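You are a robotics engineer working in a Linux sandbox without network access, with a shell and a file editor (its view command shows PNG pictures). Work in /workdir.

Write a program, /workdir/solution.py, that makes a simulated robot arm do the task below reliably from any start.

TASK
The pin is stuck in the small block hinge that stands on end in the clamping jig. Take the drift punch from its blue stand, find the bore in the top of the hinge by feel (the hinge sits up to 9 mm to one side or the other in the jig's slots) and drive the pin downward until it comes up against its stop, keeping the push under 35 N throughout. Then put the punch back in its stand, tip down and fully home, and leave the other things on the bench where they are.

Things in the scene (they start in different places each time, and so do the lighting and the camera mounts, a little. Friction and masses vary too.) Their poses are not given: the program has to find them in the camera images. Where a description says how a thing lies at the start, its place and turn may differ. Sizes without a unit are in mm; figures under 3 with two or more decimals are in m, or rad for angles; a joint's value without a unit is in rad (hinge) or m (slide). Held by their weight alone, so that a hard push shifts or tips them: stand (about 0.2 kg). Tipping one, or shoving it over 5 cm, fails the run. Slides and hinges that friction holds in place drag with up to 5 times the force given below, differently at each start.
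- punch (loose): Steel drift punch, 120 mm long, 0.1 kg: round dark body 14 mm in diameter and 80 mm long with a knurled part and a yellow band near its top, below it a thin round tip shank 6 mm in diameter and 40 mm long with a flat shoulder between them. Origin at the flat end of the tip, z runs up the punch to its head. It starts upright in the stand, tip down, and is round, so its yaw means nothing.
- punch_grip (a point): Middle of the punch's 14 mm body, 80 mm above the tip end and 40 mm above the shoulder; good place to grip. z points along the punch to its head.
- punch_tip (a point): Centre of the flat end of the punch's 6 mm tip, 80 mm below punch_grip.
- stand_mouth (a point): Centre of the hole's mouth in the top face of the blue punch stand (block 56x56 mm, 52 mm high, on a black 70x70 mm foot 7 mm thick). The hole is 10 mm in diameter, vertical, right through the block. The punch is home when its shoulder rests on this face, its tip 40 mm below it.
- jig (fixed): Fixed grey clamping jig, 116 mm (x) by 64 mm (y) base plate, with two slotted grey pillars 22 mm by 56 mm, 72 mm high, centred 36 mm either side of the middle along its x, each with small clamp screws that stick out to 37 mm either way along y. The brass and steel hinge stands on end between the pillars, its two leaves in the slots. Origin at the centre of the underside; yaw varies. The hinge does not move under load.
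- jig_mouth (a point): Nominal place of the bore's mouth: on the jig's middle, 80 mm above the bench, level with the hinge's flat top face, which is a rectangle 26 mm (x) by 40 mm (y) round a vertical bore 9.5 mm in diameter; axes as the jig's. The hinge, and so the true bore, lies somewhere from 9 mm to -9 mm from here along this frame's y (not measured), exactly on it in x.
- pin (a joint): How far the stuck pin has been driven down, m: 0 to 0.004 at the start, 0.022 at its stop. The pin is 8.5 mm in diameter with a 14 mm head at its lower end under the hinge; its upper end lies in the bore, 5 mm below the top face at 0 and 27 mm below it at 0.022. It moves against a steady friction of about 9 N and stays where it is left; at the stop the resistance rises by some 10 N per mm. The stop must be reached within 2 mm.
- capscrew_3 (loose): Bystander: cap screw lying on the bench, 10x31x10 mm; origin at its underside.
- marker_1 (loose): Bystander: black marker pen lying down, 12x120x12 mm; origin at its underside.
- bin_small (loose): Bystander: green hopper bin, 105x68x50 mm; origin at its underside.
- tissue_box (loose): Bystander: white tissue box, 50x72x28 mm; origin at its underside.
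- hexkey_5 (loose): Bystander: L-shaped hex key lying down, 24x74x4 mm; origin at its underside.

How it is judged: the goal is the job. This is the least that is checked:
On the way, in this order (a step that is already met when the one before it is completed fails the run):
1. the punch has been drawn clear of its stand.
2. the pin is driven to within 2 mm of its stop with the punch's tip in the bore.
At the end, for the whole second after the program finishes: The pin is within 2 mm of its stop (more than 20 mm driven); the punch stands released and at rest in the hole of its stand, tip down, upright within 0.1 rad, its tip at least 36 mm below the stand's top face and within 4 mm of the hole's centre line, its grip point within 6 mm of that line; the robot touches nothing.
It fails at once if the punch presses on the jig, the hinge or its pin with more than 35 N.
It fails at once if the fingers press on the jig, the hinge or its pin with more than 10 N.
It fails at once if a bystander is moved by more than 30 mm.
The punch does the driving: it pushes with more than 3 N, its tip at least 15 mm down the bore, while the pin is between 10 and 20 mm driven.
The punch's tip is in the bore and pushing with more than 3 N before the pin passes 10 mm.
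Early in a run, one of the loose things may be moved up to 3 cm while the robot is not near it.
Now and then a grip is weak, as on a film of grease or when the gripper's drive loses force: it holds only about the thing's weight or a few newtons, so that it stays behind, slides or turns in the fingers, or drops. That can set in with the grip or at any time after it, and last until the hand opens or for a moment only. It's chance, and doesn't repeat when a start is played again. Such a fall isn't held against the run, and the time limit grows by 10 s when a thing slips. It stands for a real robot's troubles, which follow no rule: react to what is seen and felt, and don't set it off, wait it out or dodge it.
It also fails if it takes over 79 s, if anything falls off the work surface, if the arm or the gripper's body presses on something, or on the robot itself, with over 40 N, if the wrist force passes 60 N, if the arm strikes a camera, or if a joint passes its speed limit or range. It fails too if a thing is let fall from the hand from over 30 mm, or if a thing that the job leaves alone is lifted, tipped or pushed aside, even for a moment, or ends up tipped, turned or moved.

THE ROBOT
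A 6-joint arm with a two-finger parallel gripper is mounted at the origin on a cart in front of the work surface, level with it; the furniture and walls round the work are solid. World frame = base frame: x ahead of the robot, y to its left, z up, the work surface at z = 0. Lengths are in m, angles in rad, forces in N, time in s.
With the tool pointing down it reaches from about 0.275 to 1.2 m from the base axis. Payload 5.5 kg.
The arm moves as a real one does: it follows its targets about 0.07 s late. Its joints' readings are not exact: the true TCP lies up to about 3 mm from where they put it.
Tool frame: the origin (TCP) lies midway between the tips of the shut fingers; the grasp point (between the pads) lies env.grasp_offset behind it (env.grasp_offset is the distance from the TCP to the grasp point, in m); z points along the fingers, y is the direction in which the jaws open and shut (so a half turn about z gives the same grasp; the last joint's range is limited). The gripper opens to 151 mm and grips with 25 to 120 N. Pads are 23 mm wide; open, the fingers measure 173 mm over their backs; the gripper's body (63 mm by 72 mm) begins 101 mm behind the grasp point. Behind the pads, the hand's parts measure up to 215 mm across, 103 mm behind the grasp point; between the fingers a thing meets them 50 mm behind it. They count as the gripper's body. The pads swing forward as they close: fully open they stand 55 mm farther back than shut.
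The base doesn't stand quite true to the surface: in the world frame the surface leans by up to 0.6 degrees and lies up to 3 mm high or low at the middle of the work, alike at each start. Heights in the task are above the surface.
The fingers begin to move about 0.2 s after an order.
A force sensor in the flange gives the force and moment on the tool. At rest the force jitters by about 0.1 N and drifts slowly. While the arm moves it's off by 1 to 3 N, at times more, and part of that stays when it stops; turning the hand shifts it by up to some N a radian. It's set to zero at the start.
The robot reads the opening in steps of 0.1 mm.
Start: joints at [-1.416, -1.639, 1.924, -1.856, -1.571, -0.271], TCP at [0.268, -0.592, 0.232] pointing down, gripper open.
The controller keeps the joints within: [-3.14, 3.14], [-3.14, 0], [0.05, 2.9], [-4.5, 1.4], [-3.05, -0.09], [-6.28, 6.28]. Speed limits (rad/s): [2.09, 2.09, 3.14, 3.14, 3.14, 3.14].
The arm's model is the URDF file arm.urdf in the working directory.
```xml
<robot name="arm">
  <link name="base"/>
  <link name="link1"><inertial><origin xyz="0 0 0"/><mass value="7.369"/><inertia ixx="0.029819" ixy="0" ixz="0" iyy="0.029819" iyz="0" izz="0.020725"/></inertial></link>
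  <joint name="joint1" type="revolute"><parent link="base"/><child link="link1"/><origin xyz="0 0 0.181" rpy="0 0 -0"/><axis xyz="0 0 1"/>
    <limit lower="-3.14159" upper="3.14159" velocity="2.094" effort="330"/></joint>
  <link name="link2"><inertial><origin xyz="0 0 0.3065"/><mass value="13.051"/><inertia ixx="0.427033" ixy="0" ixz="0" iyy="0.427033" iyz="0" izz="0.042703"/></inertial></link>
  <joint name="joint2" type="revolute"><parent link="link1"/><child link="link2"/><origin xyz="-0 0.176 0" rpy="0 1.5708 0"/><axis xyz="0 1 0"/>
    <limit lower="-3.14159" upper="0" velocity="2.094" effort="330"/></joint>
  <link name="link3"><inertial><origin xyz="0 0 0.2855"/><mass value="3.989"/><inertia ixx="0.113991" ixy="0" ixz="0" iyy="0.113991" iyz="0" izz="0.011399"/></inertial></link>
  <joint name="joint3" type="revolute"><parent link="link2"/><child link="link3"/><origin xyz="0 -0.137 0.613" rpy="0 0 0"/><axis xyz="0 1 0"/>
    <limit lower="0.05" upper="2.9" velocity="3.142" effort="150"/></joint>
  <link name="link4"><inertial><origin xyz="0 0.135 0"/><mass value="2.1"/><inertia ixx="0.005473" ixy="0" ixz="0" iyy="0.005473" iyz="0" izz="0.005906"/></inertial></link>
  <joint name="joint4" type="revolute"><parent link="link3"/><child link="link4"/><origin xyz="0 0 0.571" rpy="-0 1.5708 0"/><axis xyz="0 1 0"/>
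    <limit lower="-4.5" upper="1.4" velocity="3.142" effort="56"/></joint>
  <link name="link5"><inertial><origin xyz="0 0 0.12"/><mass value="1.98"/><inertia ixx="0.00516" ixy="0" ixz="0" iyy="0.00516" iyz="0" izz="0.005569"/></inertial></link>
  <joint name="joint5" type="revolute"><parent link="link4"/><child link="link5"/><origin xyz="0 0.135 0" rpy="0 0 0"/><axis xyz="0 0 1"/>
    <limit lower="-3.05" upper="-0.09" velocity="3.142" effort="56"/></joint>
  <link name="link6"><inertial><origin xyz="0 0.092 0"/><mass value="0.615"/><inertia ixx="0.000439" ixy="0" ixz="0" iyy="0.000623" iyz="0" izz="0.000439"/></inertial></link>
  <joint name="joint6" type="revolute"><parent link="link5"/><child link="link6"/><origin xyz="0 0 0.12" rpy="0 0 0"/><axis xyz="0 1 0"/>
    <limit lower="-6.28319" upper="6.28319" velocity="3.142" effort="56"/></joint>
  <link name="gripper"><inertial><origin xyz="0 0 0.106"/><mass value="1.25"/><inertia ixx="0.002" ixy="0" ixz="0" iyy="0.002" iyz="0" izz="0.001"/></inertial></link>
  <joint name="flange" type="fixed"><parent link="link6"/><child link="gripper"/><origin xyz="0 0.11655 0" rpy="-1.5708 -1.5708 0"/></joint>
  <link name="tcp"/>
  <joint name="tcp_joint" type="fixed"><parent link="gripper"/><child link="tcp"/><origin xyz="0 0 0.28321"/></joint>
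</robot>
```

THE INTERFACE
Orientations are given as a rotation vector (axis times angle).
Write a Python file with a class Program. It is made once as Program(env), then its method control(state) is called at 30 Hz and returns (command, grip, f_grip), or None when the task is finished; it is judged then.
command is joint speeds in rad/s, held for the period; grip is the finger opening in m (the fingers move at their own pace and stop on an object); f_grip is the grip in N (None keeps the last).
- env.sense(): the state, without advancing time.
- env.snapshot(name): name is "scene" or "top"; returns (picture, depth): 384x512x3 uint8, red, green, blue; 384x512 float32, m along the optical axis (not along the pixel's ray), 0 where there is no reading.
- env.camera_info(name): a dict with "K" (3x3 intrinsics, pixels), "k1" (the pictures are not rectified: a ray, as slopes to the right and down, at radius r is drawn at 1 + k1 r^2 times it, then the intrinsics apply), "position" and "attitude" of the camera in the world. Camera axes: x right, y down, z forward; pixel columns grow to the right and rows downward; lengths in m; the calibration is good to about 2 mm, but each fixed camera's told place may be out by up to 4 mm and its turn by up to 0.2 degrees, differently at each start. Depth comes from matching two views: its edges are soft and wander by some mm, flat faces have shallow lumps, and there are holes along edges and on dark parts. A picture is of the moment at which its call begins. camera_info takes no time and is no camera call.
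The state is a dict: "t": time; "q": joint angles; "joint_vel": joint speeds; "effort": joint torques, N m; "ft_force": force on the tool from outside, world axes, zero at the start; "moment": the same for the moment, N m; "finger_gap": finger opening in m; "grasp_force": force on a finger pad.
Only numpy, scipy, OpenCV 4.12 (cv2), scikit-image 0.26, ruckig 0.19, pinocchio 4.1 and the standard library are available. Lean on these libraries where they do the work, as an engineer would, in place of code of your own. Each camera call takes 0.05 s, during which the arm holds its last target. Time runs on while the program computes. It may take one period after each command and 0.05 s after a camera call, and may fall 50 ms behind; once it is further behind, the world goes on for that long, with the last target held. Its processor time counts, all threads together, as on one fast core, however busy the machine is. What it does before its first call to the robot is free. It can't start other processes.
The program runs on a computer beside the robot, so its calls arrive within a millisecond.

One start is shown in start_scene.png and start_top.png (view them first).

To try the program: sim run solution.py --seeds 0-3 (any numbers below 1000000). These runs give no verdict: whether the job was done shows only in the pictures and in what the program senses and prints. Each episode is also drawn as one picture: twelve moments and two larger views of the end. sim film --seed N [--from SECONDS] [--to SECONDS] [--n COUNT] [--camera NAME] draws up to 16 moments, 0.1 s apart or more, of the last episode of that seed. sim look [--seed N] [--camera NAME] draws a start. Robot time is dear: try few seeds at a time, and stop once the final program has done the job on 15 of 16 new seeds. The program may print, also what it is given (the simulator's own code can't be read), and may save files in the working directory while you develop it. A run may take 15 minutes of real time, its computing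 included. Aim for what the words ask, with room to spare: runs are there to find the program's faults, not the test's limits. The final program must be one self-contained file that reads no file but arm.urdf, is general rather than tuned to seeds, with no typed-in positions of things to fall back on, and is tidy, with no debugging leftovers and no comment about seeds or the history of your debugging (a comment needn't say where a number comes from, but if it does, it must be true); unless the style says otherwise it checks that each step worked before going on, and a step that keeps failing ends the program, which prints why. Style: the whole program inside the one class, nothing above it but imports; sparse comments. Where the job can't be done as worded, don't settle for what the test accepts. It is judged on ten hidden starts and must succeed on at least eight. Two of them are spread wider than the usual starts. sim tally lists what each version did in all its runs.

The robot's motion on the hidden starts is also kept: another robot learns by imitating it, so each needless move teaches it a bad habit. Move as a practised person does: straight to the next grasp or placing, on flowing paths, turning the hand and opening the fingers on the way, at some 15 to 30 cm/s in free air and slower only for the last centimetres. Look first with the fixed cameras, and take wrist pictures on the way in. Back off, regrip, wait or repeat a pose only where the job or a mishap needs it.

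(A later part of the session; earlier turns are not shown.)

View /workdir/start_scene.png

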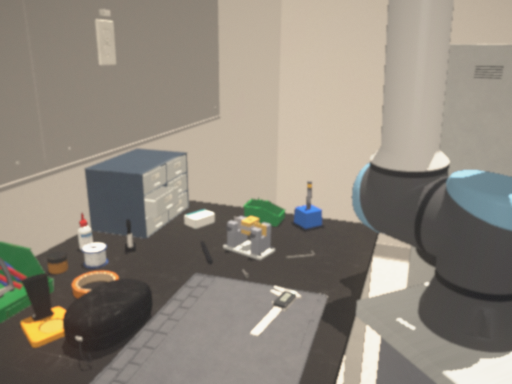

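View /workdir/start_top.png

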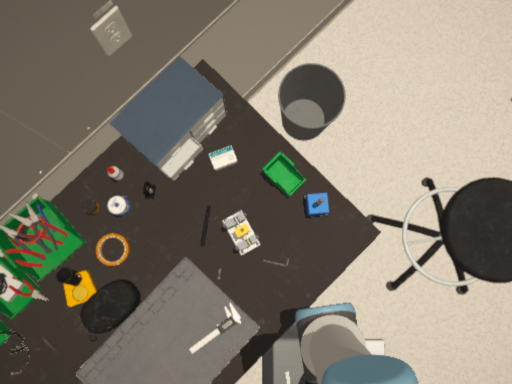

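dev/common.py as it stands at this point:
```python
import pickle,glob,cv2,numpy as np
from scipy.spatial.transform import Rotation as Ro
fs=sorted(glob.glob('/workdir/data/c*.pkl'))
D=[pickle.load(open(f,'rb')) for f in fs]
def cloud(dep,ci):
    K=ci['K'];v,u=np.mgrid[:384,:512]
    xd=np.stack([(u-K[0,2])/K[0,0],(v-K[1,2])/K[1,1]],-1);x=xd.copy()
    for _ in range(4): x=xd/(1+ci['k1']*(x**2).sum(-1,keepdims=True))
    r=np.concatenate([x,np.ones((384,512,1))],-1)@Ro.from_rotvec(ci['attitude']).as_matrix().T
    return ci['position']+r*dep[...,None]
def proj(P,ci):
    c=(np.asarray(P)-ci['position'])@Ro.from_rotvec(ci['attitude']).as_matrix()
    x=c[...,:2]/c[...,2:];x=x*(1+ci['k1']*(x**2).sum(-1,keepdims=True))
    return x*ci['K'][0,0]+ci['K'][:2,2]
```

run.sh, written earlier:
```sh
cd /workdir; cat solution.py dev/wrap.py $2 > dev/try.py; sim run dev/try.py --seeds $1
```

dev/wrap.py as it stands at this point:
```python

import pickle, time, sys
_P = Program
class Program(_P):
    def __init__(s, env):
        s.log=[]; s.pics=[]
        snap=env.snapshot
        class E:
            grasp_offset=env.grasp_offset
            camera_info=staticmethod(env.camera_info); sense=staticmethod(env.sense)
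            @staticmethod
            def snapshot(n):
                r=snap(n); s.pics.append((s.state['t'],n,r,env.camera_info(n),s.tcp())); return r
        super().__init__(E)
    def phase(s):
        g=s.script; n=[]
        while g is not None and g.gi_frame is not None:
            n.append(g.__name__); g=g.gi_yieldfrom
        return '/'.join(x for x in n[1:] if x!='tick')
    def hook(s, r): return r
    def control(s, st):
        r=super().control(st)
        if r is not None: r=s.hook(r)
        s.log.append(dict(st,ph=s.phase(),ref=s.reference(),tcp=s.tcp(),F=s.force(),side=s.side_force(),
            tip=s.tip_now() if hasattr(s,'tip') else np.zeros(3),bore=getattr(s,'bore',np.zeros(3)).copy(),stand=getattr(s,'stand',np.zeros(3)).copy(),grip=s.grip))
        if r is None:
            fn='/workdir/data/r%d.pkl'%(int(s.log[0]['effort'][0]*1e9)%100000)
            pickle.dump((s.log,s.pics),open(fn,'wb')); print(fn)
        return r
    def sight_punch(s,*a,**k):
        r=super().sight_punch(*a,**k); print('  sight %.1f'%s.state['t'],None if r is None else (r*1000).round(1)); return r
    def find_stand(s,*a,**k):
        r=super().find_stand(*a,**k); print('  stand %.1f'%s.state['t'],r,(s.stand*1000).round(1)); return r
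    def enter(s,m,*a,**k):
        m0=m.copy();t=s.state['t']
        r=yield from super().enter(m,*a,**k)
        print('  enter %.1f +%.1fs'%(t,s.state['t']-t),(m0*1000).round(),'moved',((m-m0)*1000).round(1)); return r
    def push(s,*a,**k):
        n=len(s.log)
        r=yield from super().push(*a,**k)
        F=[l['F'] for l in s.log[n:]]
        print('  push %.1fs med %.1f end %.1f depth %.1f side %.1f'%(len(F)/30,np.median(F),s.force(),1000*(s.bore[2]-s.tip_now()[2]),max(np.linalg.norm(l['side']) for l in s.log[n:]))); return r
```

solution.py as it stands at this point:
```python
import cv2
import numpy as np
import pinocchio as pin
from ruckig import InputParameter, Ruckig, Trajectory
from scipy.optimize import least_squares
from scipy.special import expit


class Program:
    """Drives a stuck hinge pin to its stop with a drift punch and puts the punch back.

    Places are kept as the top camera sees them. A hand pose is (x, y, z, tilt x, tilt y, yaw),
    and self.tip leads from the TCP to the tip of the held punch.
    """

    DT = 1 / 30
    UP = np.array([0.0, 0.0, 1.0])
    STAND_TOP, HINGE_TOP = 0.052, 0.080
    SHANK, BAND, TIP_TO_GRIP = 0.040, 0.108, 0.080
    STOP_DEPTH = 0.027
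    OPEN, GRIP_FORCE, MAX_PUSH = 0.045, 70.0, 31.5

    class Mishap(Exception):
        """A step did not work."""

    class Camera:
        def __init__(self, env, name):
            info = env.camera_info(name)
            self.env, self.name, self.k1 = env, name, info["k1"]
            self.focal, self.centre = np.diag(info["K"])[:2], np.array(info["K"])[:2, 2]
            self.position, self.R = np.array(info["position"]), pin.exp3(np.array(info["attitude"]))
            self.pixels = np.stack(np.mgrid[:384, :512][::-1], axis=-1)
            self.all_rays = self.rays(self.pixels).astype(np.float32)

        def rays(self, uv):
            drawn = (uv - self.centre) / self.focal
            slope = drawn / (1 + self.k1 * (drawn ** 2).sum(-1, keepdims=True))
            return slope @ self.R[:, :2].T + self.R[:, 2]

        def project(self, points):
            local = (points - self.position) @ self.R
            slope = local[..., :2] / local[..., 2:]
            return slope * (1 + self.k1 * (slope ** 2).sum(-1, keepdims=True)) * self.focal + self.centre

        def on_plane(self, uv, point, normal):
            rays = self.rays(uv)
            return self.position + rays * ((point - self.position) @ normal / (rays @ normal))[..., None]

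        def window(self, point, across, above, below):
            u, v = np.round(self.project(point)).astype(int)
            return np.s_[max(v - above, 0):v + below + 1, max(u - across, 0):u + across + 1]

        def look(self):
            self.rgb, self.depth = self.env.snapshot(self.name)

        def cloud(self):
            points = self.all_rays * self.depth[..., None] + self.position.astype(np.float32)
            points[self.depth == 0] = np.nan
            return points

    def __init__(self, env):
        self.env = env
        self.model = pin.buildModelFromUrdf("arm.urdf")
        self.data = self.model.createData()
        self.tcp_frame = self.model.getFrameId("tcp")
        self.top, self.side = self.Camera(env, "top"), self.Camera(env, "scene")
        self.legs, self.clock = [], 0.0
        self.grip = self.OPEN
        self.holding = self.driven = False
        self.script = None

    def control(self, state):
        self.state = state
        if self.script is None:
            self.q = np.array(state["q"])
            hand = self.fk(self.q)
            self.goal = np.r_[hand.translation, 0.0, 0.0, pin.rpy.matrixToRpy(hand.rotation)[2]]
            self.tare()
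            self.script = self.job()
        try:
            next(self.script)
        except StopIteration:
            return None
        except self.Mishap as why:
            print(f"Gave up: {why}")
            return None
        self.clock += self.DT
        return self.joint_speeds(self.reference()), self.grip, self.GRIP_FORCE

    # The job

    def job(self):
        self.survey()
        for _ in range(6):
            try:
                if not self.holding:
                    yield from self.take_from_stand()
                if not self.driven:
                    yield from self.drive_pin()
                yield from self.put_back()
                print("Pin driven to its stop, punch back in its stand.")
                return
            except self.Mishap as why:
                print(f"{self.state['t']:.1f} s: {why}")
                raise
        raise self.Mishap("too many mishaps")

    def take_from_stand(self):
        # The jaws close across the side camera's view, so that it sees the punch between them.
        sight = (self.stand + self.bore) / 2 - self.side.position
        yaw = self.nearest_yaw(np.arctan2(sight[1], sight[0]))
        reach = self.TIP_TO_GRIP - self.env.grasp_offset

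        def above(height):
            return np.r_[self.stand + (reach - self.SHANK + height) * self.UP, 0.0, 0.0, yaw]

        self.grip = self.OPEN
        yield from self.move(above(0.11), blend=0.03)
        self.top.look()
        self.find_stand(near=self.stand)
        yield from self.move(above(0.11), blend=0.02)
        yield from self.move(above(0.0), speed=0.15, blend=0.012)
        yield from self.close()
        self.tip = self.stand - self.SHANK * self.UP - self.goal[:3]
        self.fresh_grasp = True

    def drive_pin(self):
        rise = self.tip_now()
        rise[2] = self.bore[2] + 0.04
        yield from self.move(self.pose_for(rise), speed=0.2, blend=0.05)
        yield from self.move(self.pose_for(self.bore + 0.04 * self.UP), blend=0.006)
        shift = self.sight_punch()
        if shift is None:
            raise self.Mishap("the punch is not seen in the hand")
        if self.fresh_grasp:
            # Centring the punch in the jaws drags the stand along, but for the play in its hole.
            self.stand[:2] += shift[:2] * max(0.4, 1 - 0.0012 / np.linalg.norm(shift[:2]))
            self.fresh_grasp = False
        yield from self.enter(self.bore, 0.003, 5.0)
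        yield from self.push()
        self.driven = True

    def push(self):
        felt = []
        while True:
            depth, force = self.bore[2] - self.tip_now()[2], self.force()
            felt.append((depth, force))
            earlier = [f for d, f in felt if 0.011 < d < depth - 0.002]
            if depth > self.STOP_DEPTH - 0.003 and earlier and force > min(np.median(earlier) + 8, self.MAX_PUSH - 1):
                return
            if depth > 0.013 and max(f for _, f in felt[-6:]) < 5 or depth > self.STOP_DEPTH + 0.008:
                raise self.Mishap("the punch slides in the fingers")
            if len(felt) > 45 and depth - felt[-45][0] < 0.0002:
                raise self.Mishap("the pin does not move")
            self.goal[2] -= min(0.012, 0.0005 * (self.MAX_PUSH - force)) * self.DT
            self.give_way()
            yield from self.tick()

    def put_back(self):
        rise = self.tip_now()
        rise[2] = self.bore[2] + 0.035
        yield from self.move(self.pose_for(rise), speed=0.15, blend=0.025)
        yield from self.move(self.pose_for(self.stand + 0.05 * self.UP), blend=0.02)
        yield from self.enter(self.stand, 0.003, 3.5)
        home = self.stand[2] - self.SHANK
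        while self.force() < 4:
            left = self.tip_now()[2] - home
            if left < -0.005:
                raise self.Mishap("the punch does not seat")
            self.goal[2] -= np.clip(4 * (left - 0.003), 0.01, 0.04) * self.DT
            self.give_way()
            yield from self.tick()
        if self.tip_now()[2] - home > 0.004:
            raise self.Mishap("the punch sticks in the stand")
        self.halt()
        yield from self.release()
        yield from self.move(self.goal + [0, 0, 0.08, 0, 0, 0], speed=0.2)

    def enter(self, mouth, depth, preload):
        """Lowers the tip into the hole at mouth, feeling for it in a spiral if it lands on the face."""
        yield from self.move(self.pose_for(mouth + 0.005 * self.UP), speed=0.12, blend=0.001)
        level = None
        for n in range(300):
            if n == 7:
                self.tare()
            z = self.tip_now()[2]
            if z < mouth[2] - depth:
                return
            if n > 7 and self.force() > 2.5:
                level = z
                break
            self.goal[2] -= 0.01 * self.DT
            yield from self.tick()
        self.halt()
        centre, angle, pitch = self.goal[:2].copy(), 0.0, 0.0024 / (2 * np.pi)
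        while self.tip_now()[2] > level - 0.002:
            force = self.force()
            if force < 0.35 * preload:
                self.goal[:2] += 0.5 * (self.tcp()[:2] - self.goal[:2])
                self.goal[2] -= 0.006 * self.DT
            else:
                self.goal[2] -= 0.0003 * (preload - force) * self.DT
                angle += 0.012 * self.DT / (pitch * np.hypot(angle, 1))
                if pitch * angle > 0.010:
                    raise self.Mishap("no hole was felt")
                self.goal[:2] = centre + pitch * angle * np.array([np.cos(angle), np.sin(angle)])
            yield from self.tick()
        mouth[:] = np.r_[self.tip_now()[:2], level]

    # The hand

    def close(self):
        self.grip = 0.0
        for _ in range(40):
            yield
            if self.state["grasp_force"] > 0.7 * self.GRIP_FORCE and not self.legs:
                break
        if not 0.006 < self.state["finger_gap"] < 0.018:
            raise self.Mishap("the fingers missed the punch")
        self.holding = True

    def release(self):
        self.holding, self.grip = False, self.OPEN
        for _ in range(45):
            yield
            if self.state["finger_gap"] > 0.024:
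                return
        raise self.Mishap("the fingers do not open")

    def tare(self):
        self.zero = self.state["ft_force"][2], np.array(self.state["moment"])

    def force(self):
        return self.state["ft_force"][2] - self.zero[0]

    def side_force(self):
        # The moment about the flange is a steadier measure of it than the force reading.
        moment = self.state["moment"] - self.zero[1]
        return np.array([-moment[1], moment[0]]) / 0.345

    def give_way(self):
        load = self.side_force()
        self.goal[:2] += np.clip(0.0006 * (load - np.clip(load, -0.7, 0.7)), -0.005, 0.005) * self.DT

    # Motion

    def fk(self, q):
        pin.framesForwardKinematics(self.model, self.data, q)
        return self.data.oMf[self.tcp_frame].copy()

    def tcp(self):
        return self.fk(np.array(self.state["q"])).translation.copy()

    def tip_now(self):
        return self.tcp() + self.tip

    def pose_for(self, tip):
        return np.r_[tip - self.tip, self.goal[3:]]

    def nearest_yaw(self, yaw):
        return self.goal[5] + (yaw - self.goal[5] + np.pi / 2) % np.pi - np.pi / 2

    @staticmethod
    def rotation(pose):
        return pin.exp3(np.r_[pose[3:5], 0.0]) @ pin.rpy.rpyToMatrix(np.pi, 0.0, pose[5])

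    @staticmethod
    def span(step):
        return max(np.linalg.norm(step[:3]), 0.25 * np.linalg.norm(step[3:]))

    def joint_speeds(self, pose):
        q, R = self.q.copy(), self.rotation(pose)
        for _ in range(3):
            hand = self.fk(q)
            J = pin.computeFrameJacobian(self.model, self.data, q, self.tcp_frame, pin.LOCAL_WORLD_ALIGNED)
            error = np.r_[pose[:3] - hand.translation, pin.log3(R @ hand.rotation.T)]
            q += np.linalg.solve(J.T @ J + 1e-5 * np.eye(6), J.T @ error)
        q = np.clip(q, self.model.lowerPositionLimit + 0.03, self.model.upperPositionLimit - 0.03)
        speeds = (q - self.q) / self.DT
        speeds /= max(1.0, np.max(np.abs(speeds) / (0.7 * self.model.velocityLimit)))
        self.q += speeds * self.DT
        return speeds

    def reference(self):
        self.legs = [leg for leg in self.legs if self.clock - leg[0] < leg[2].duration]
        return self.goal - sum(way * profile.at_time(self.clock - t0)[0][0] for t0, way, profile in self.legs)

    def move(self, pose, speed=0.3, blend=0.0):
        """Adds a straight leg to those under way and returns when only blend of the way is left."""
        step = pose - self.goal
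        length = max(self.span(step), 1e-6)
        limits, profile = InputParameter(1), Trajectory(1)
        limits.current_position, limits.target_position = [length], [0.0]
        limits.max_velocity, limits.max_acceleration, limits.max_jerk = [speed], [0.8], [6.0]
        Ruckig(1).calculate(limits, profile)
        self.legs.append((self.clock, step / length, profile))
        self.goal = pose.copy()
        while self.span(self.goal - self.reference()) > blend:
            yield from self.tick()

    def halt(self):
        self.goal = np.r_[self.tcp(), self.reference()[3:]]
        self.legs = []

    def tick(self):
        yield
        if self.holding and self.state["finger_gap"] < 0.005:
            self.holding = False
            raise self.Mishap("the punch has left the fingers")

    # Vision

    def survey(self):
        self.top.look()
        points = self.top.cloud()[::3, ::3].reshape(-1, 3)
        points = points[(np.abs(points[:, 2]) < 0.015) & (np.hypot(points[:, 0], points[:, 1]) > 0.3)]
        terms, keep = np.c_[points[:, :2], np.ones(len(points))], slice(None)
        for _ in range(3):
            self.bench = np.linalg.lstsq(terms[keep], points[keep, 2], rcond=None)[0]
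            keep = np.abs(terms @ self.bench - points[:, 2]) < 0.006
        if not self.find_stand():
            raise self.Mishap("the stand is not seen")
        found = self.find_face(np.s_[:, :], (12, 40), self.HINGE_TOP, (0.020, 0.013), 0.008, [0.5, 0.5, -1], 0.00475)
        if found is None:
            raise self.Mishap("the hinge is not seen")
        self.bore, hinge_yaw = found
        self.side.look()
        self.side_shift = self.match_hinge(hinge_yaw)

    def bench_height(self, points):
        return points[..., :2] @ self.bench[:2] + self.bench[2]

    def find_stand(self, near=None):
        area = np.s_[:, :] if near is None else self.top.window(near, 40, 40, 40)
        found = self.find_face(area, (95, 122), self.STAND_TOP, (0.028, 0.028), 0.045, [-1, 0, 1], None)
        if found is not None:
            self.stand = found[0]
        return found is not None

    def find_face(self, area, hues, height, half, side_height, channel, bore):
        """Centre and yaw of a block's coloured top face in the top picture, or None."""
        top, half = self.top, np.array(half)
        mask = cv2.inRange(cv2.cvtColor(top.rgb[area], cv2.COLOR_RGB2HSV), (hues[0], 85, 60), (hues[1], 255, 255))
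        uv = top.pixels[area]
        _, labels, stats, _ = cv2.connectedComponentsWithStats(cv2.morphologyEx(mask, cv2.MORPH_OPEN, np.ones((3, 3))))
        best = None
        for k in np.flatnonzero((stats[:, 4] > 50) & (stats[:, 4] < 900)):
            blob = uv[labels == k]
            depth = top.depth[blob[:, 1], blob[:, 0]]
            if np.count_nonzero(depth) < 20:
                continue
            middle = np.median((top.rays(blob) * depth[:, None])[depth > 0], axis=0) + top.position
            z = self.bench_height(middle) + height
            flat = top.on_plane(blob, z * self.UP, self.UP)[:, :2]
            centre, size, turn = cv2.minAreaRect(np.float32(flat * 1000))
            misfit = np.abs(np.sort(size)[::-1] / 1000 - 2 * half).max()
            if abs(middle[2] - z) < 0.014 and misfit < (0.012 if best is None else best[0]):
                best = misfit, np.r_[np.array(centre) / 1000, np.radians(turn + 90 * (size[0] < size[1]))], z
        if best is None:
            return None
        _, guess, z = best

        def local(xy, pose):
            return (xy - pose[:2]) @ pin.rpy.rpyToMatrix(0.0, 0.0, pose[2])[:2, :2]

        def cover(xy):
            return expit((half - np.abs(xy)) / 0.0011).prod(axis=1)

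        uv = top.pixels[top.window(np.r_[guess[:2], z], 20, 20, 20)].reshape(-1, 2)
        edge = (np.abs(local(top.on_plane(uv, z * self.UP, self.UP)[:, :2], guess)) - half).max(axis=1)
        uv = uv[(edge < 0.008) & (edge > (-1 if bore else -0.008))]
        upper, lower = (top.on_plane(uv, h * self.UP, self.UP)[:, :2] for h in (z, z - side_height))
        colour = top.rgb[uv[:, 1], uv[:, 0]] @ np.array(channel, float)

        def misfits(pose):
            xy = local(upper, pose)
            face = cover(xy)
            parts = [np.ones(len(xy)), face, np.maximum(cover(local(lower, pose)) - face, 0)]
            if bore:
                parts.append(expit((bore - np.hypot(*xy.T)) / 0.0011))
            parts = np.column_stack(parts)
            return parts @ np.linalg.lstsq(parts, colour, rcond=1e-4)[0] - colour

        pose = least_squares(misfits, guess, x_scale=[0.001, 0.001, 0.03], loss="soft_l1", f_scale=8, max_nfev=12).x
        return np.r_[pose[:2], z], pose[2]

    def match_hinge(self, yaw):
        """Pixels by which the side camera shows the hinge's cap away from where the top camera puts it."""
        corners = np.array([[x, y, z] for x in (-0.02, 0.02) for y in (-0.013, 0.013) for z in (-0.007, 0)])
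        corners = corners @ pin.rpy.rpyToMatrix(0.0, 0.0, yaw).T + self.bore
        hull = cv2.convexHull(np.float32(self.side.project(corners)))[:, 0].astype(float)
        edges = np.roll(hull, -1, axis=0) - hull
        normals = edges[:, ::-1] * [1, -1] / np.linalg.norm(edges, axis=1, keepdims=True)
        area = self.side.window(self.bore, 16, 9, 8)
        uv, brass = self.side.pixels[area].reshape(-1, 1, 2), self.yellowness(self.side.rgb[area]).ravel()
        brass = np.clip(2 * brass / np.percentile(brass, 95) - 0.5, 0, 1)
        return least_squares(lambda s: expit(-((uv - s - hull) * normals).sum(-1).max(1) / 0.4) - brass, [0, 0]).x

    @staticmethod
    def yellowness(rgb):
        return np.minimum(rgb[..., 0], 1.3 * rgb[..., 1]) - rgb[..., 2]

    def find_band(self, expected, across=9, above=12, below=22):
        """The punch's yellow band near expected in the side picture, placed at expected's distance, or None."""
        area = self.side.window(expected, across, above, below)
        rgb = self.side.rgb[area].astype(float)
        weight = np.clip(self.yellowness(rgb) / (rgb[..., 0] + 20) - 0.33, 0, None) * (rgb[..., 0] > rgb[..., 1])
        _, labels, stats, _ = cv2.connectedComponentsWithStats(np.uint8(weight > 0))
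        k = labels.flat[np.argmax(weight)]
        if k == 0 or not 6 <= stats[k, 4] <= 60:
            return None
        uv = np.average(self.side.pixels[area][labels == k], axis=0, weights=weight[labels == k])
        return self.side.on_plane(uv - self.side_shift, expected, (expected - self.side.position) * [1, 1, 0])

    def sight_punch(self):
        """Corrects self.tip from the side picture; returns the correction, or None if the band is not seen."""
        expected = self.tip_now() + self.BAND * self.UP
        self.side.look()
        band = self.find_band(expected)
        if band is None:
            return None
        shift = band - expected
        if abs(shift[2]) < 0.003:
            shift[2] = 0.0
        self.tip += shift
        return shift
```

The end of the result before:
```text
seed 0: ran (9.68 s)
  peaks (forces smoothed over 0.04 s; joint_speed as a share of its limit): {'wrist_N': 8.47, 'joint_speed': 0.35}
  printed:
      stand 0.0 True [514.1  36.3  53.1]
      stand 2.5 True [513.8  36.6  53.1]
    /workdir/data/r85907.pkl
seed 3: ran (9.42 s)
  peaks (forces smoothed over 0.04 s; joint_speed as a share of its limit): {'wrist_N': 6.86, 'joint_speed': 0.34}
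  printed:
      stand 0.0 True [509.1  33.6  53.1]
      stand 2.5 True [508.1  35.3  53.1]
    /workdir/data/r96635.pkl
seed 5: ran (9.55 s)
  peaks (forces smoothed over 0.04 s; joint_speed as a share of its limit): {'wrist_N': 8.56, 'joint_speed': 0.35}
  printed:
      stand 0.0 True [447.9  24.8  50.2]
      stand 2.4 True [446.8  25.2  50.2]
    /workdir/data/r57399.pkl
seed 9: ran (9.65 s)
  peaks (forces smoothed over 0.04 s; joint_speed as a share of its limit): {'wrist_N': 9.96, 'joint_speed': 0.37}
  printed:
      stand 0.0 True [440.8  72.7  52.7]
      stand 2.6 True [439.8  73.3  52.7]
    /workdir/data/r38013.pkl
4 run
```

```bash
cd /workdir; mkdir -p data/drop; cp data/r{85907,96635,57399,38013}.pkl data/drop/; cat > dev/v6.py <<'E'
from common import *
rows=[]
for f in sorted(glob.glob('data/drop/*.pkl')):
    log,pics=pickle.load(open(f,'rb'))
    tt,n,(im,dep),ci,tcp=[p for p in pics if p[1]=='top'][-1];P=cloud(dep,ci)
    z=cv2.applyColorMap((np.clip((P[...,2]+.01)/.05,0,1)*255).astype('u1'),cv2.COLORMAP_TURBO);z[dep==0]=0
    a=np.s_[130:290,200:360]
    rows.append(np.vstack([cv2.resize(x[a],None,fx=3,fy=3,interpolation=0) for x in(im[...,::-1],z)]))
cv2.imwrite('pics/a.png',np.hstack(rows))
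E
python dev/v6.py
```

View /workdir/pics/a.png

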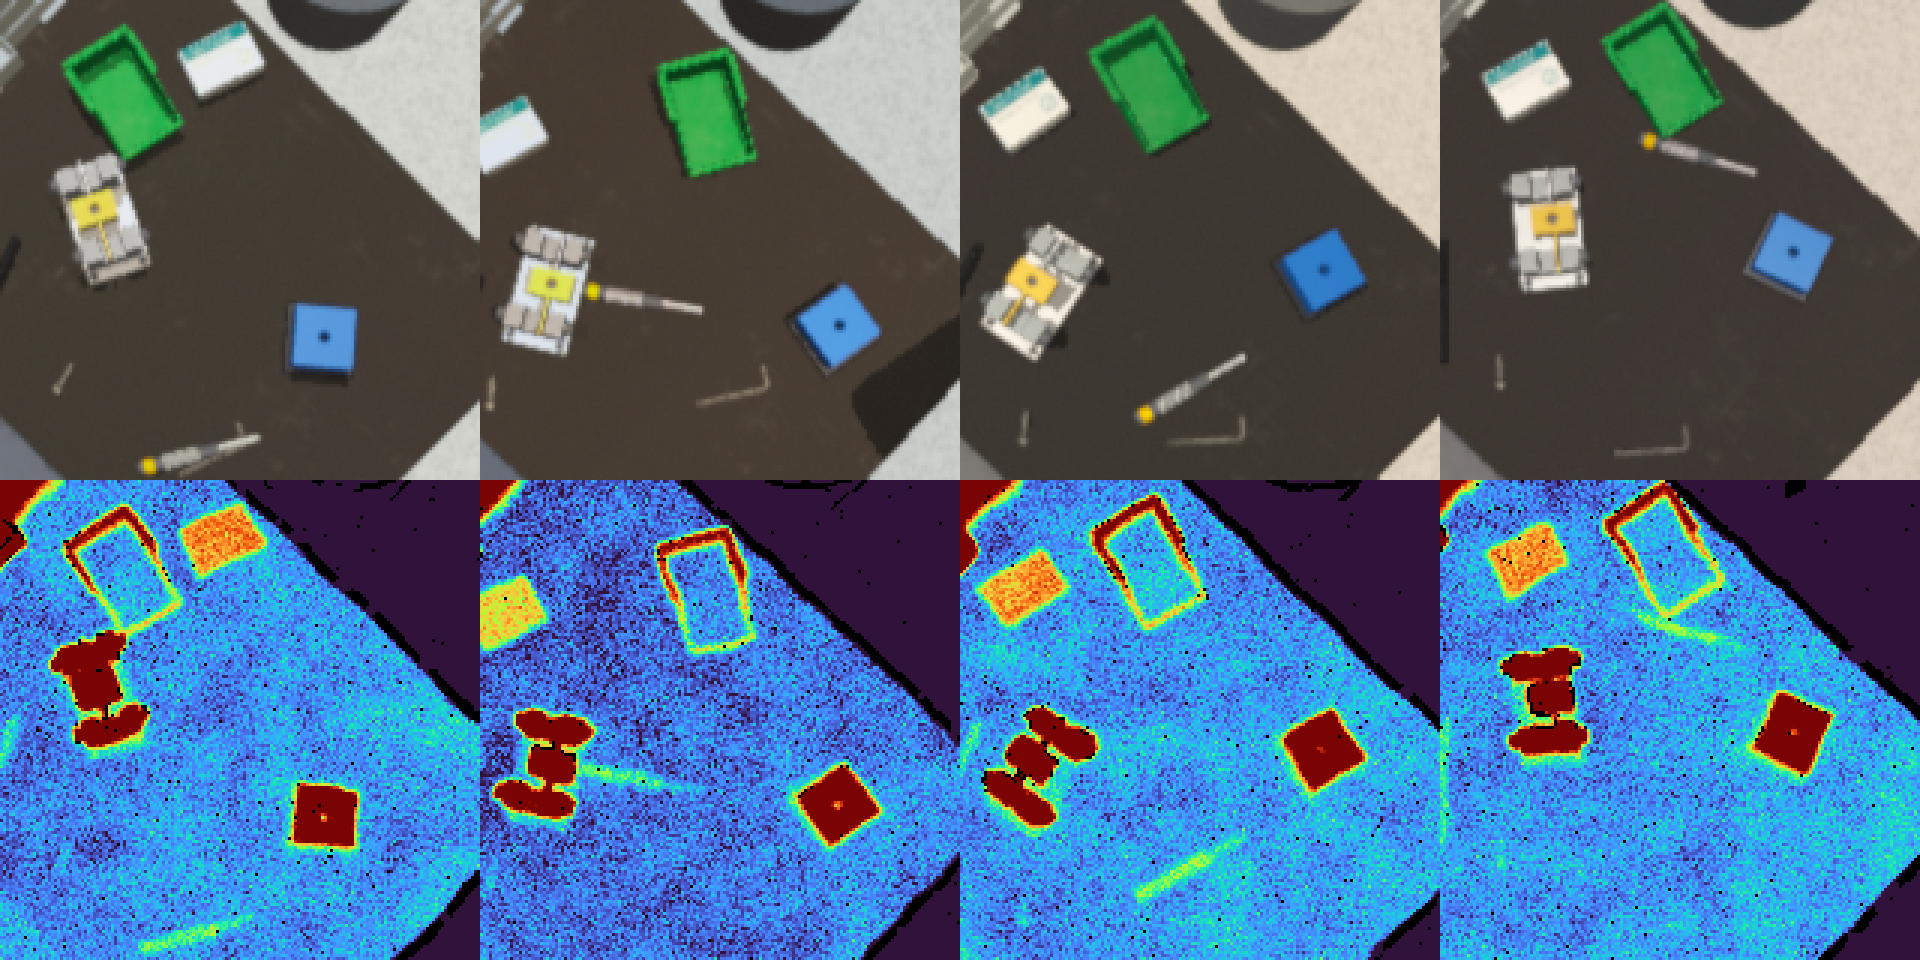

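```bash
cd /workdir; cp solution.py dev/v1.py; cat > dev/edit.py <<'E'
s=open('dev/v1.py').read()
def between(a,b,new):
    global s
    i=s.index(a); j=s.index(b,i) if b else len(s)
    s=s[:i]+new+s[j:]
def rep(a,b):
    global s
    assert s.count(a)==1,a
    s=s.replace(a,b)
rep('''        self.holding = self.driven = False
''','''        self.punch = "in stand"
        self.driven = self.stand_dragged = False
        self.drags = []
''')
rep("70.0, 31.5","70.0, 32.0")
rep('''            self.tare()
            self.script''','''            self.start, self.sent, self.stride = self.goal.copy(), self.goal.copy(), np.zeros(6)
            self.tare()
            self.script''')
rep('''        return self.joint_speeds(self.reference()), self.grip''','''        pose = self.reference()
        self.sent, self.stride = pose, pose - self.sent
        return self.joint_speeds(pose), self.grip''')
between("    # The job","    def tare(",'''    # The job

    def job(self):
        self.survey()
        # The jaws close across the side camera's view, so that it sees the punch between them.
        self.view = ((self.stand + self.bore) / 2 - self.side.position) * [1, 1, 0]
        self.view /= np.linalg.norm(self.view)
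        self.yaw = self.goal[5] + self.wrap(2 * (np.arctan2(self.view[1], self.view[0]) - self.goal[5])) / 2
        mishaps = 0
        while not (self.driven and self.punch == "in stand"):
            try:
                if self.punch == "in stand":
                    yield from self.take_from_stand()
                elif self.punch == "lost":
                    yield from self.retrieve()
                elif self.punch == "slipping":
                    yield from self.regrip()
                elif self.driven or self.goal[3:5].any():
                    yield from self.put_back()
                else:
                    yield from self.drive_pin()
            except self.Mishap as why:
                mishaps += 1
                yield from self.brake()
                if mishaps > 6:
                    raise
                print(f"{self.state['t']:.1f} s: {why}")
        print("Pin driven to its stop, punch back in its stand.")

    def take_from_stand(self):
        self.grip = self.OPEN
        if not self.over(self.stand) or self.goal[3:5].any():
            yield from self.move(self.grasp_pose(self.home() + 0.11 * self.UP), blend=0.05)
            self.top.look()
            seen = self.find_stand(self.top.window(self.stand, 40, 40, 40))
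            # The hand's shadow makes this look the less exact one: it only serves to follow a moved stand.
            if seen is not None and np.linalg.norm(seen - self.stand) > 0.005:
                self.stand = seen
            yield from self.move(self.grasp_pose(self.home() + 0.11 * self.UP), blend=0.02)
        yield from self.grasp_upright(self.home())
        self.stand_dragged = True

    def drive_pin(self):
        if not self.over(self.bore) or self.depth() < 0.003:
            yield from self.carry_to(self.bore + 0.04 * self.UP)
            shift = self.sight_punch(trust=0.0)
            if shift is None:
                raise self.Mishap("the punch is not seen in the hand")
            if self.stand_dragged:
                # Centring the punch in the jaws drags the stand along, but for the play in its hole.
                self.stand[:2] += shift[:2] * max(0.4, 1 - 0.0012 / np.linalg.norm(shift[:2]))
                self.stand_dragged = False
            self.bore = yield from self.enter(self.bore, preload=5.0)
        yield from self.push()
        self.sight_punch(trust=np.inf)
        if self.depth() < self.STOP_DEPTH - 0.005:
            raise self.Mishap("the pin is short of its stop")
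        self.driven = True

    def push(self):
        depths, forces = [], []
        while True:
            depth, force = self.depth(), self.force()
            depths.append(depth)
            forces.append(force)
            if 0.011 < depth < 0.020 and force > 5:
                self.drags.append(force)
            firm = self.drags and force > np.median(self.drags) + 8
            if depth > self.STOP_DEPTH - (0.005 if firm else 0.002) and (firm or force > self.MAX_PUSH - 1):
                return
            slack = len(forces) > 8 and max(forces[-6:]) < 5 and (max(forces) > 6 or depth > max(0.013, depths[0] + 0.004))
            if slack or depth > self.STOP_DEPTH + 0.008:
                self.punch = "slipping"
                raise self.Mishap("the punch slides in the fingers")
            if len(depths) > 45 and depth - depths[-45] < 0.0002:
                self.halt()
                if depth < 0.006:
                    self.bore[2] -= depth
                raise self.Mishap("the pin does not move")
            self.goal[2] -= min(0.012, 0.0005 * (self.MAX_PUSH - force)) * self.DT
            self.give_way()
            yield from self.tick()

    def put_back(self):
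        yield from self.carry_to(self.stand + 0.05 * self.UP)
        sure = self.sight_punch(trust=0.0 if self.goal[3:5].any() else 0.004) is not None
        if not sure:
            yield from self.move(self.pose_for(self.stand + 0.03 * self.UP), speed=0.1, blend=0.005)
        mouth = yield from self.enter(self.stand, preload=3.5, speed=0.12 if sure else 0.025)
        home = mouth[2] - self.SHANK
        seated = yield from self.lower_to(home, speed=0.04 if sure else 0.025)
        seated = seated and self.tip_now()[2] - home < 0.005
        if not seated and self.tip_now()[2] - home > 0.025:
            raise self.Mishap("the punch sticks in the stand's mouth")
        yield from self.release(self.OPEN)
        back = -self.rotation(self.goal)[:, 2]
        yield from self.move(self.goal + np.r_[0.08 * back + 0.08 * (1 - back[2]) * self.UP, 0, 0, 0], speed=0.2)
        self.side.look()
        if not (self.seen_home() or seated and self.hidden(self.home() + self.BAND * self.UP)):
            raise self.Mishap("the punch is not seen at home")
        self.punch = "in stand"

    def carry_to(self, tip):
        """Draws the punch straight up, clear of whatever it stands in, and takes its tip to tip."""
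        rise = self.tip_now()
        if rise[2] < self.bore[2] + 0.01:
            rise[2] = self.bore[2] + 0.045
            yield from self.move(self.pose_for(rise), speed=0.2, blend=0.055 if self.over(self.stand) else 0.03,
                                 drawing=True)
        yield from self.move(self.pose_for(tip), blend=0.008)

    def enter(self, mouth, preload, speed=0.12):
        """Lowers the tip into a hole, feeling for it in a spiral if it lands beside it. Returns the mouth."""
        yield from self.move(self.pose_for(mouth + 0.0055 * self.UP), speed=speed, blend=0.001)
        for n in range(90):
            level = self.tip_now()[2]
            if n == 6:
                self.tare()
            if n > 6 and self.force() > 2.5:
                break
            if level < mouth[2] - 0.003:
                return mouth
            self.goal[2] -= 0.01 * self.DT
            yield from self.tick()
        self.halt()
        centre, angle, pitch = self.goal[:2].copy(), 0.0, 0.0024 / (2 * np.pi)
        while self.tip_now()[2] > level - 0.002:
            if np.linalg.norm(self.side_force()) > 9:
                self.halt()
                return np.r_[self.tip_now()[:2], mouth[2]]
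            if self.force() < 0.35 * preload:
                self.goal[:2] += 0.5 * (self.tcp()[:2] - self.goal[:2])
                self.goal[2] -= 0.006 * self.DT
            else:
                self.goal[2] -= 0.0003 * (preload - self.force()) * self.DT
                angle += 0.012 * self.DT / (pitch * np.hypot(angle, 1))
                if pitch * angle > 0.011:
                    raise self.Mishap("no hole was felt")
                self.goal[:2] = centre + pitch * angle * np.array([np.cos(angle), np.sin(angle)])
            yield from self.tick()
        return np.r_[self.tip_now()[:2], level]

    def lower_to(self, z, speed):
        """Lowers the tip until something bears it, expected at height z. Returns whether that was felt."""
        while self.force() < 4:
            left = self.tip_now()[2] - z
            if left < -0.006:
                return False
            self.goal[2] -= np.clip(4 * (left - 0.003), 0.01, speed) * self.DT
            self.give_way()
            yield from self.tick()
        self.halt()
        return True

    def home(self):
        return self.stand - self.SHANK * self.UP

    def depth(self):
        return self.bore[2] - self.tip_now()[2]

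    def over(self, place):
        return np.linalg.norm((self.tcp() - place)[:2]) < 0.02

    # Mishaps

    def regrip(self):
        """Lets the punch stand in the hole it is in and grips it afresh."""
        if self.over(self.stand) or self.driven:
            self.tare()
            floor = self.home()[2] if self.over(self.stand) else self.bore[2] - self.STOP_DEPTH
            yield from self.lower_to(floor + 0.006, speed=0.03)
        if self.over(self.stand):
            yield from self.release(0.03)
            self.punch = "in stand"
        else:
            self.halt()
            yield from self.release(0.02)
            yield from self.close()
            self.sight_punch(trust=np.inf)

    def retrieve(self):
        self.grip = self.OPEN
        yield from self.pause(0.4)
        self.side.look()
        band = self.find_band(self.bore + (self.BAND - 0.015) * self.UP, above=10, below=10)
        if band is not None and band[2] - self.BAND < self.bore[2] + 0.003 and self.over(self.bore):
            tip = np.r_[self.bore[:2], band[2] - self.BAND]
            yield from self.grasp_upright(tip)
            return
        if self.seen_home():
            self.punch = "in stand"
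            return
        yield from self.stand_back()
        seen = self.find_stand(np.s_[:, :])
        if seen is None:
            raise self.Mishap("the stand is not seen")
        self.stand, self.stand_dragged = seen, False
        points = self.top.cloud()[self.top.window(self.stand, 15, 15, 15)].reshape(-1, 3) - self.stand
        if np.count_nonzero((np.hypot(*points[:, :2].T) < 0.012) & (np.abs(points[:, 2] - 0.07) < 0.02)) > 4:
            self.punch = "in stand"
            return
        lying = self.find_lying()
        for _ in range(10):
            yield from self.pause(0.3)
            self.top.look()
            before, lying = lying, self.find_lying()
            if before and lying and np.linalg.norm(before[0] - lying[0]) < 0.002:
                yield from self.pick_up(*lying)
                return
        raise self.Mishap("the punch is not seen lying at rest")

    def stand_back(self):
        """Takes the arm out of the top camera's view of the work and looks."""
        height = self.bore[2] + 0.13
        if self.goal[2] < height:
            yield from self.move(np.r_[self.goal[:2], height, self.goal[3:]], blend=0.02)
        way = self.start[:2] - self.stand[:2]
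        yield from self.move(np.r_[self.stand[:2] + 0.2 * way / np.linalg.norm(way), height, 0, 0, self.yaw])
        self.top.look()

    def pick_up(self, tip, axis):
        """Grips the lying punch with the hand leaning over its head, then turns it upright."""
        opening = 0.036
        turn = self.wrap(np.arctan2(self.view[1], self.view[0]) - np.arctan2(-axis[1], -axis[0]))
        points = self.top.cloud()[self.top.window(tip, 80, 80, 80)].reshape(-1, 3)
        points = points[points[:, 2] - self.bench_height(points) > 0.02]
        points = np.vstack([points * [1, 1, share] for share in (1, 0.7, 0.4)])
        options = []
        for lean in np.radians([45, 30, 15, 0]):
            for along in (0.074, 0.06):
                corner = 0.0115 * np.sin(lean)
                place = tip + along * axis + (corner - 0.007) * self.UP
                pose = np.r_[place, lean * np.cross(self.UP, axis)[:2], self.yaw - turn]
                x, y, z = np.abs((points - place) @ self.rotation(pose)).T
                touching = ((x < np.interp(z, [0.04, 0.05, 0.11, 0.12], [0.017, 0.026, 0.026, 0.045]))
                            & (y < np.interp(z, [0.03, 0.06], [0.032, 0.056])))
                cramped = np.linalg.norm((place + 0.4 * np.sin(lean) * axis)[:2]) < 0.33
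                options.append((cramped, max(np.count_nonzero(touching), 3), len(options), lean, corner, pose))
        _, crowding, _, lean, corner, pose = min(options)
        if crowding > 60:
            raise self.Mishap("the punch lies where the fingers do not fit")
        self.grip = opening
        yield from self.move(pose + [0, 0, 0.14, 0, 0, 0], blend=0.015)
        yield from self.move(pose + [0, 0, 0.008, 0, 0, 0], speed=0.15)
        yield from self.pause(0.15)
        self.tare()
        self.tip = np.zeros(3)
        yield from self.lower_to(pose[2], speed=0.01)
        yield from self.move(self.goal + [0, 0, 0.0025, 0, 0, 0], blend=0.002)
        yield from self.close()
        self.tip = np.r_[(tip - self.goal[:3])[:2], 0.007 - corner - 0.001]
        in_hand = self.rotation(pose).T @ self.tip
        yield from self.move(self.goal + [0, 0, 0.2, 0, 0, 0], speed=0.2, blend=0.08)
        upright = np.r_[self.goal[:3], (np.pi / 2 - lean) * np.cross(self.UP, self.view)[:2], self.yaw]
        self.tip = self.rotation(upright) @ in_hand
        upright[:2] = (self.stand - self.tip)[:2]
        yield from self.move(upright, blend=0.02)

    # The hand

    def grasp_pose(self, tip):
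        return np.r_[tip + (self.TIP_TO_GRIP - self.env.grasp_offset) * self.UP, 0, 0, self.yaw]

    def grasp_upright(self, tip):
        self.punch = "lost"
        yield from self.move(self.grasp_pose(tip), speed=0.15, blend=0.012)
        yield from self.close()
        self.tip = tip - self.goal[:3]

    def close(self):
        self.grip = 0.0
        for _ in range(30):
            yield
            if self.state["grasp_force"] > 0.7 * self.GRIP_FORCE and not self.legs:
                break
        if not 0.006 < self.state["finger_gap"] < 0.018:
            raise self.Mishap("the fingers missed the punch")
        self.punch = "held"

    def release(self, opening):
        self.punch, self.grip = "lost", opening
        for _ in range(45):
            yield
            if self.state["finger_gap"] > 0.018:
                return
        raise self.Mishap("the fingers do not open")

    def weak(self):
        return self.state["grasp_force"] < 0.3 * self.GRIP_FORCE

''')
between("    def side_force(","    def give_way",'''    def side_force(self):
        # The moment about the flange is a steadier measure of it than the force reading.
        lever = self.tip + 0.283 * self.rotation(self.goal)[:, 2]
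        moment = self.state["moment"] - self.zero[1]
        return (np.array([moment[1], -moment[0]]) + lever[:2] * self.force()) / min(lever[2], -0.2)

''')
between("    def nearest_yaw","    @staticmethod\n    def rotation",'''    @staticmethod
    def wrap(angle):
        return (angle + np.pi) % (2 * np.pi) - np.pi

''')
rep("speed=0.3, blend=0.0):","speed=0.3, blend=0.0, drawing=False):")
between("        while self.span(self.goal","    # Vision",'''        load = self.state["ft_force"][2]
        while self.span(self.goal - self.reference()) > blend:
            yield from self.tick()
            if step[2] < 0 and self.state["ft_force"][2] - load > 10:
                self.halt()
                raise self.Mishap("something is in the way")
            if drawing and self.weak():
                yield from self.brake()
                if self.weak():
                    self.punch = "slipping"
                    raise self.Mishap("the grip is weak")
                yield from self.move(pose, speed, blend, drawing)

    def halt(self):
        self.goal = np.r_[self.tcp(), self.reference()[3:]]
        self.legs, self.sent, self.stride = [], self.goal.copy(), np.zeros(6)

    def brake(self):
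        stride, self.goal, self.legs = self.stride, self.sent.copy(), []
        for share in np.linspace(0.8, 0, 5):
            self.goal += share * stride
            yield
        yield from self.pause(0.1)

    def pause(self, seconds):
        for _ in range(round(seconds / self.DT)):
            yield

    def tick(self):
        yield
        if self.punch in ("held", "slipping") and self.state["finger_gap"] < 0.005:
            self.punch = "lost"
            raise self.Mishap("the punch has left the fingers")

''')
rep('''        if not self.find_stand():
''','''        self.first_picture = self.top.rgb.astype(np.float32)
        self.stand = self.find_stand(np.s_[:, :])
        if self.stand is None:
''')
between("    def find_stand","    def find_face",'''    def find_stand(self, area):
        found = self.find_face(area, (95, 122), self.STAND_TOP, (0.028, 0.028), 0.045, [-1, 0, 1], None)
        return found and found[0]

''')
rep('''        return least_squares(lambda s: expit(-((uv - s - hull) * normals).sum(-1).max(1) / 0.4) - brass, [0, 0]).x
''','''        return least_squares(lambda shift: expit(-((uv - shift - hull) * normals).sum(-1).max(1) / 0.4) - brass,
                             [0, 0], bounds=(-6, 6), method="dogbox").x
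''')
rep("- 0.33, 0","- 0.38, 0")
rep("expected, across=9, above=12, below=22):","expected, above=14, below=22):")
rep("window(expected, across, above, below)","window(expected, 10, above, below)")
between("    def sight_punch",None,'''    def sight_punch(self, trust):
        """Corrects self.tip from the side picture, sideways only if by more than trust. None if not seen."""
        expected = self.tip_now() + self.BAND * self.UP
        self.side.look()
        band = self.find_band(expected)
        if band is None:
            return None
        shift = band - expected
        shift[:2] *= np.linalg.norm(shift[:2]) > trust
        shift[2] *= abs(shift[2]) > 0.003
        self.tip += shift
        return shift

    def seen_home(self):
        expected = self.home() + self.BAND * self.UP
        band = self.find_band(expected, above=8, below=8)
        return band is not None and abs(band[2] - expected[2]) < 0.006

    def hidden(self, point):
        depth = self.side.depth[self.side.window(point, 5, 2, 2)]
        return np.any((depth > 0) & (depth < (point - self.side.position) @ self.side.R[:, 2] - 0.15))

    def find_lying(self):
        """Tip and direction (towards the head) of the punch lying on the bench, or None."""
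        top = self.top
        rgb = top.rgb.astype(np.float32)
        change = np.minimum(np.abs(rgb - self.first_picture).sum(axis=2), 120)
        new_yellow = (self.yellowness(rgb) > 0.45 * (rgb[..., 0] + 20)) & (change > 60) & (rgb[..., 0] > rgb[..., 1] - 10)
        _, _, stats, centres = cv2.connectedComponentsWithStats(np.uint8(new_yellow))
        turns = np.radians(np.arange(360))
        axes = np.c_[np.cos(turns), np.sin(turns), np.zeros(360)]
        best, best_score = None, 20
        for uv in centres[(stats[:, 4] > 4) & (stats[:, 4] < 60)]:
            band = top.on_plane(uv, np.zeros(3), self.UP)
            band = top.on_plane(uv, (self.bench_height(band) + 0.007) * self.UP, self.UP)
            line = band - axes[:, None] * np.linspace(0.01, 0.1, 30)[:, None]
            middle, left, right = (
                cv2.remap(change, np.float32(top.project(line + side * np.cross(axes, self.UP)[:, None])), None,
                          cv2.INTER_LINEAR) for side in (0, 0.013, -0.013))
            scores = cv2.GaussianBlur(np.tile((middle - (left + right) / 2).mean(axis=1), 3)[None], (0, 0), 1.5)[0, 360:720]
            if scores.max() > best_score:
                axis = axes[np.argmax(scores)]
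                best, best_score = (band - self.BAND * axis, axis), scores.max()
        return best
''')
rep("        self.drags = []\n","        self.drags, self.tip = [], np.zeros(3)\n")
open('solution.py','w').write(s)
E
python dev/edit.py
python - <<'E'
s=open('/workdir/dev/wrap.py').read()
s=s.replace("print('  stand %.1f'%s.state['t'],r,(s.stand*1000).round(1))","print('  stand %.1f'%s.state['t'],None if r is None else (r*1000).round(1))")
s=s.replace("((m-m0)*1000)","((r-m0)*1000)")
s+='''    def find_lying(s):
        r=super().find_lying(); print('  lying %.1f'%s.state['t'],r and ((r[0]*1000).round(1),r[1].round(2))); return r
'''
open('/workdir/dev/wrap.py','w').write(s)
E
cat > dev/inj.py <<'E'
_W = Program
class Program(_W):
    # test-only fault: loosen the fingers from (phase, delay) until the program opens the hand
    def hook(s, r):
        if not hasattr(s,'inj'): s.inj=0; s.n=0
        if s.inj==0 and PH in s.phase():
            s.n+=1
            if s.n>DELAY*30: s.inj=1; s.n=0; print('  INJECT %.1f'%s.state['t'])
        if s.inj==1:
            s.n+=1
            if s.grip>.015 or s.n>DUR*30: s.inj=2
            else: return r[0],GAP,r[2]
        return r
E
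cat > dev/inj.sh <<'E'
cd /workdir; (echo "PH,DELAY,DUR,GAP='$2',$3,$4,$5"; cat dev/inj.py) > dev/i.py; sh dev/run.sh $1 dev/i.py
E
sh dev/run.sh 2; sh dev/inj.sh 0,5 drive_pin/carry_to 0.75 0.4 0.0145
```

```text
seed 2: ran (16.92 s)
  peaks (forces smoothed over 0.04 s; joint_speed as a share of its limit): {'wrist_N': 21.38, 'joint_speed': 0.34}
  printed:
      stand 0.0 [436.4 -21.5  55.9]
      stand 2.2 [436.4 -21.5  55.9]
      sight 5.7 [ 1.2  3.2 -0. ]
      enter 5.7 +1.5s [607. 307.  82.] moved [0. 0. 0.]
      push 2.3s med 11.8 end 20.7 depth 26.0 side 3.4
      sight 9.5 [ 0.  0. -0.]
      sight 11.6 [-0. -0. -0.]
      enter 11.6 +1.6s [437. -19.  56.] moved [0. 0. 0.]
    Pin driven to its stop, punch back in its stand.
    /workdir/data/r27251.pkl
seed 2 drawn, picture: /workdir/pics/film_36_2.png
1 run
seed 0: ran (35.7 s, 0.05 s of it while the program computed)
  peaks (forces smoothed over 0.04 s; joint_speed as a share of its limit): {'wrist_N': 23.12, 'joint_speed': 0.7}
  printed:
      stand 0.0 [514.1  36.3  53.1]
      stand 2.5 [514.1  36.3  53.1]
      INJECT 4.7
    5.6 s: the punch has left the fingers
      stand 8.2 [514.1  36.3  53.1]
      lying 8.2 (array([374.9,  86.9,   8.2]), array([-0.41,  0.91,  0.  ]))
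      lying 8.5 (array([374.9,  86.9,   8.2]), array([-0.41,  0.91,  0.  ]))
      sight 15.5 [ 1.3  2.  -3.9]
      enter 15.5 +2.8s [514.  36.  53.] moved [-2.3  2.3  1.1]
      stand 21.7 [513.9  36.4  53.1]
      sight 24.9 [1.2 2.8 0. ]
      enter 24.9 +1.5s [500. 310.  80.] moved [0. 0. 0.]
      push 2.2s med 9.7 end 19.6 depth 26.9 side 3.7
      sight 28.6 [ 0.  0. -0.]
      sight 30.3 [-0. -0. -0.]
      enter 30.3 +1.6s [515.  38.  53.] moved [0. 0. 0.]
    Pin driven to its stop, punch back in its stand.
    /workdir/data/r85907.pkl
seed 5: ran (34.69 s, 0.07 s of it while the program computed)
  peaks (forces smoothed over 0.04 s; joint_speed as a share of its limit): {'wrist_N': 23.59, 'joint_speed': 0.67}
  printed:
      stand 0.0 [447.9  24.8  50.2]
      stand 2.4 [447.2  24.8  50.2]
      INJECT 4.5
    5.5 s: the punch has left the fingers
      stand 8.1 [448.   24.8  50.2]
      lying 8.1 (array([466.8, 131.6,   3.9]), array([0.22, 0.97, 0.  ]))
      lying 8.4 (array([466.8, 131.6,   3.9]), array([0.22, 0.97, 0.  ]))
      sight 15.4 [ 0.7  0.9 -7.8]
      enter 15.4 +1.5s [448.  25.  50.] moved [0. 0. 0.]
      stand 20.5 [447.9  24.2  50.2]
      sight 23.7 [ 0.8  1.8 -0. ]
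      enter 23.7 +1.5s [488. 298.  77.] moved [0. 0. 0.]
      push 2.4s med 11.9 end 23.0 depth 26.5 side 3.9
      sight 27.6 [ 0.  0. -0.]
      sight 29.3 [-0. -0.  0.]
      enter 29.3 +1.6s [448.  26.  50.] moved [0. 0. 0.]
    Pin driven to its stop, punch back in its stand.
    /workdir/data/r57399.pkl
seed 0 drawn, picture: /workdir/pics/film_38_0.png
seed 5 drawn, picture: /workdir/pics/film_38_5.png
2 run
```

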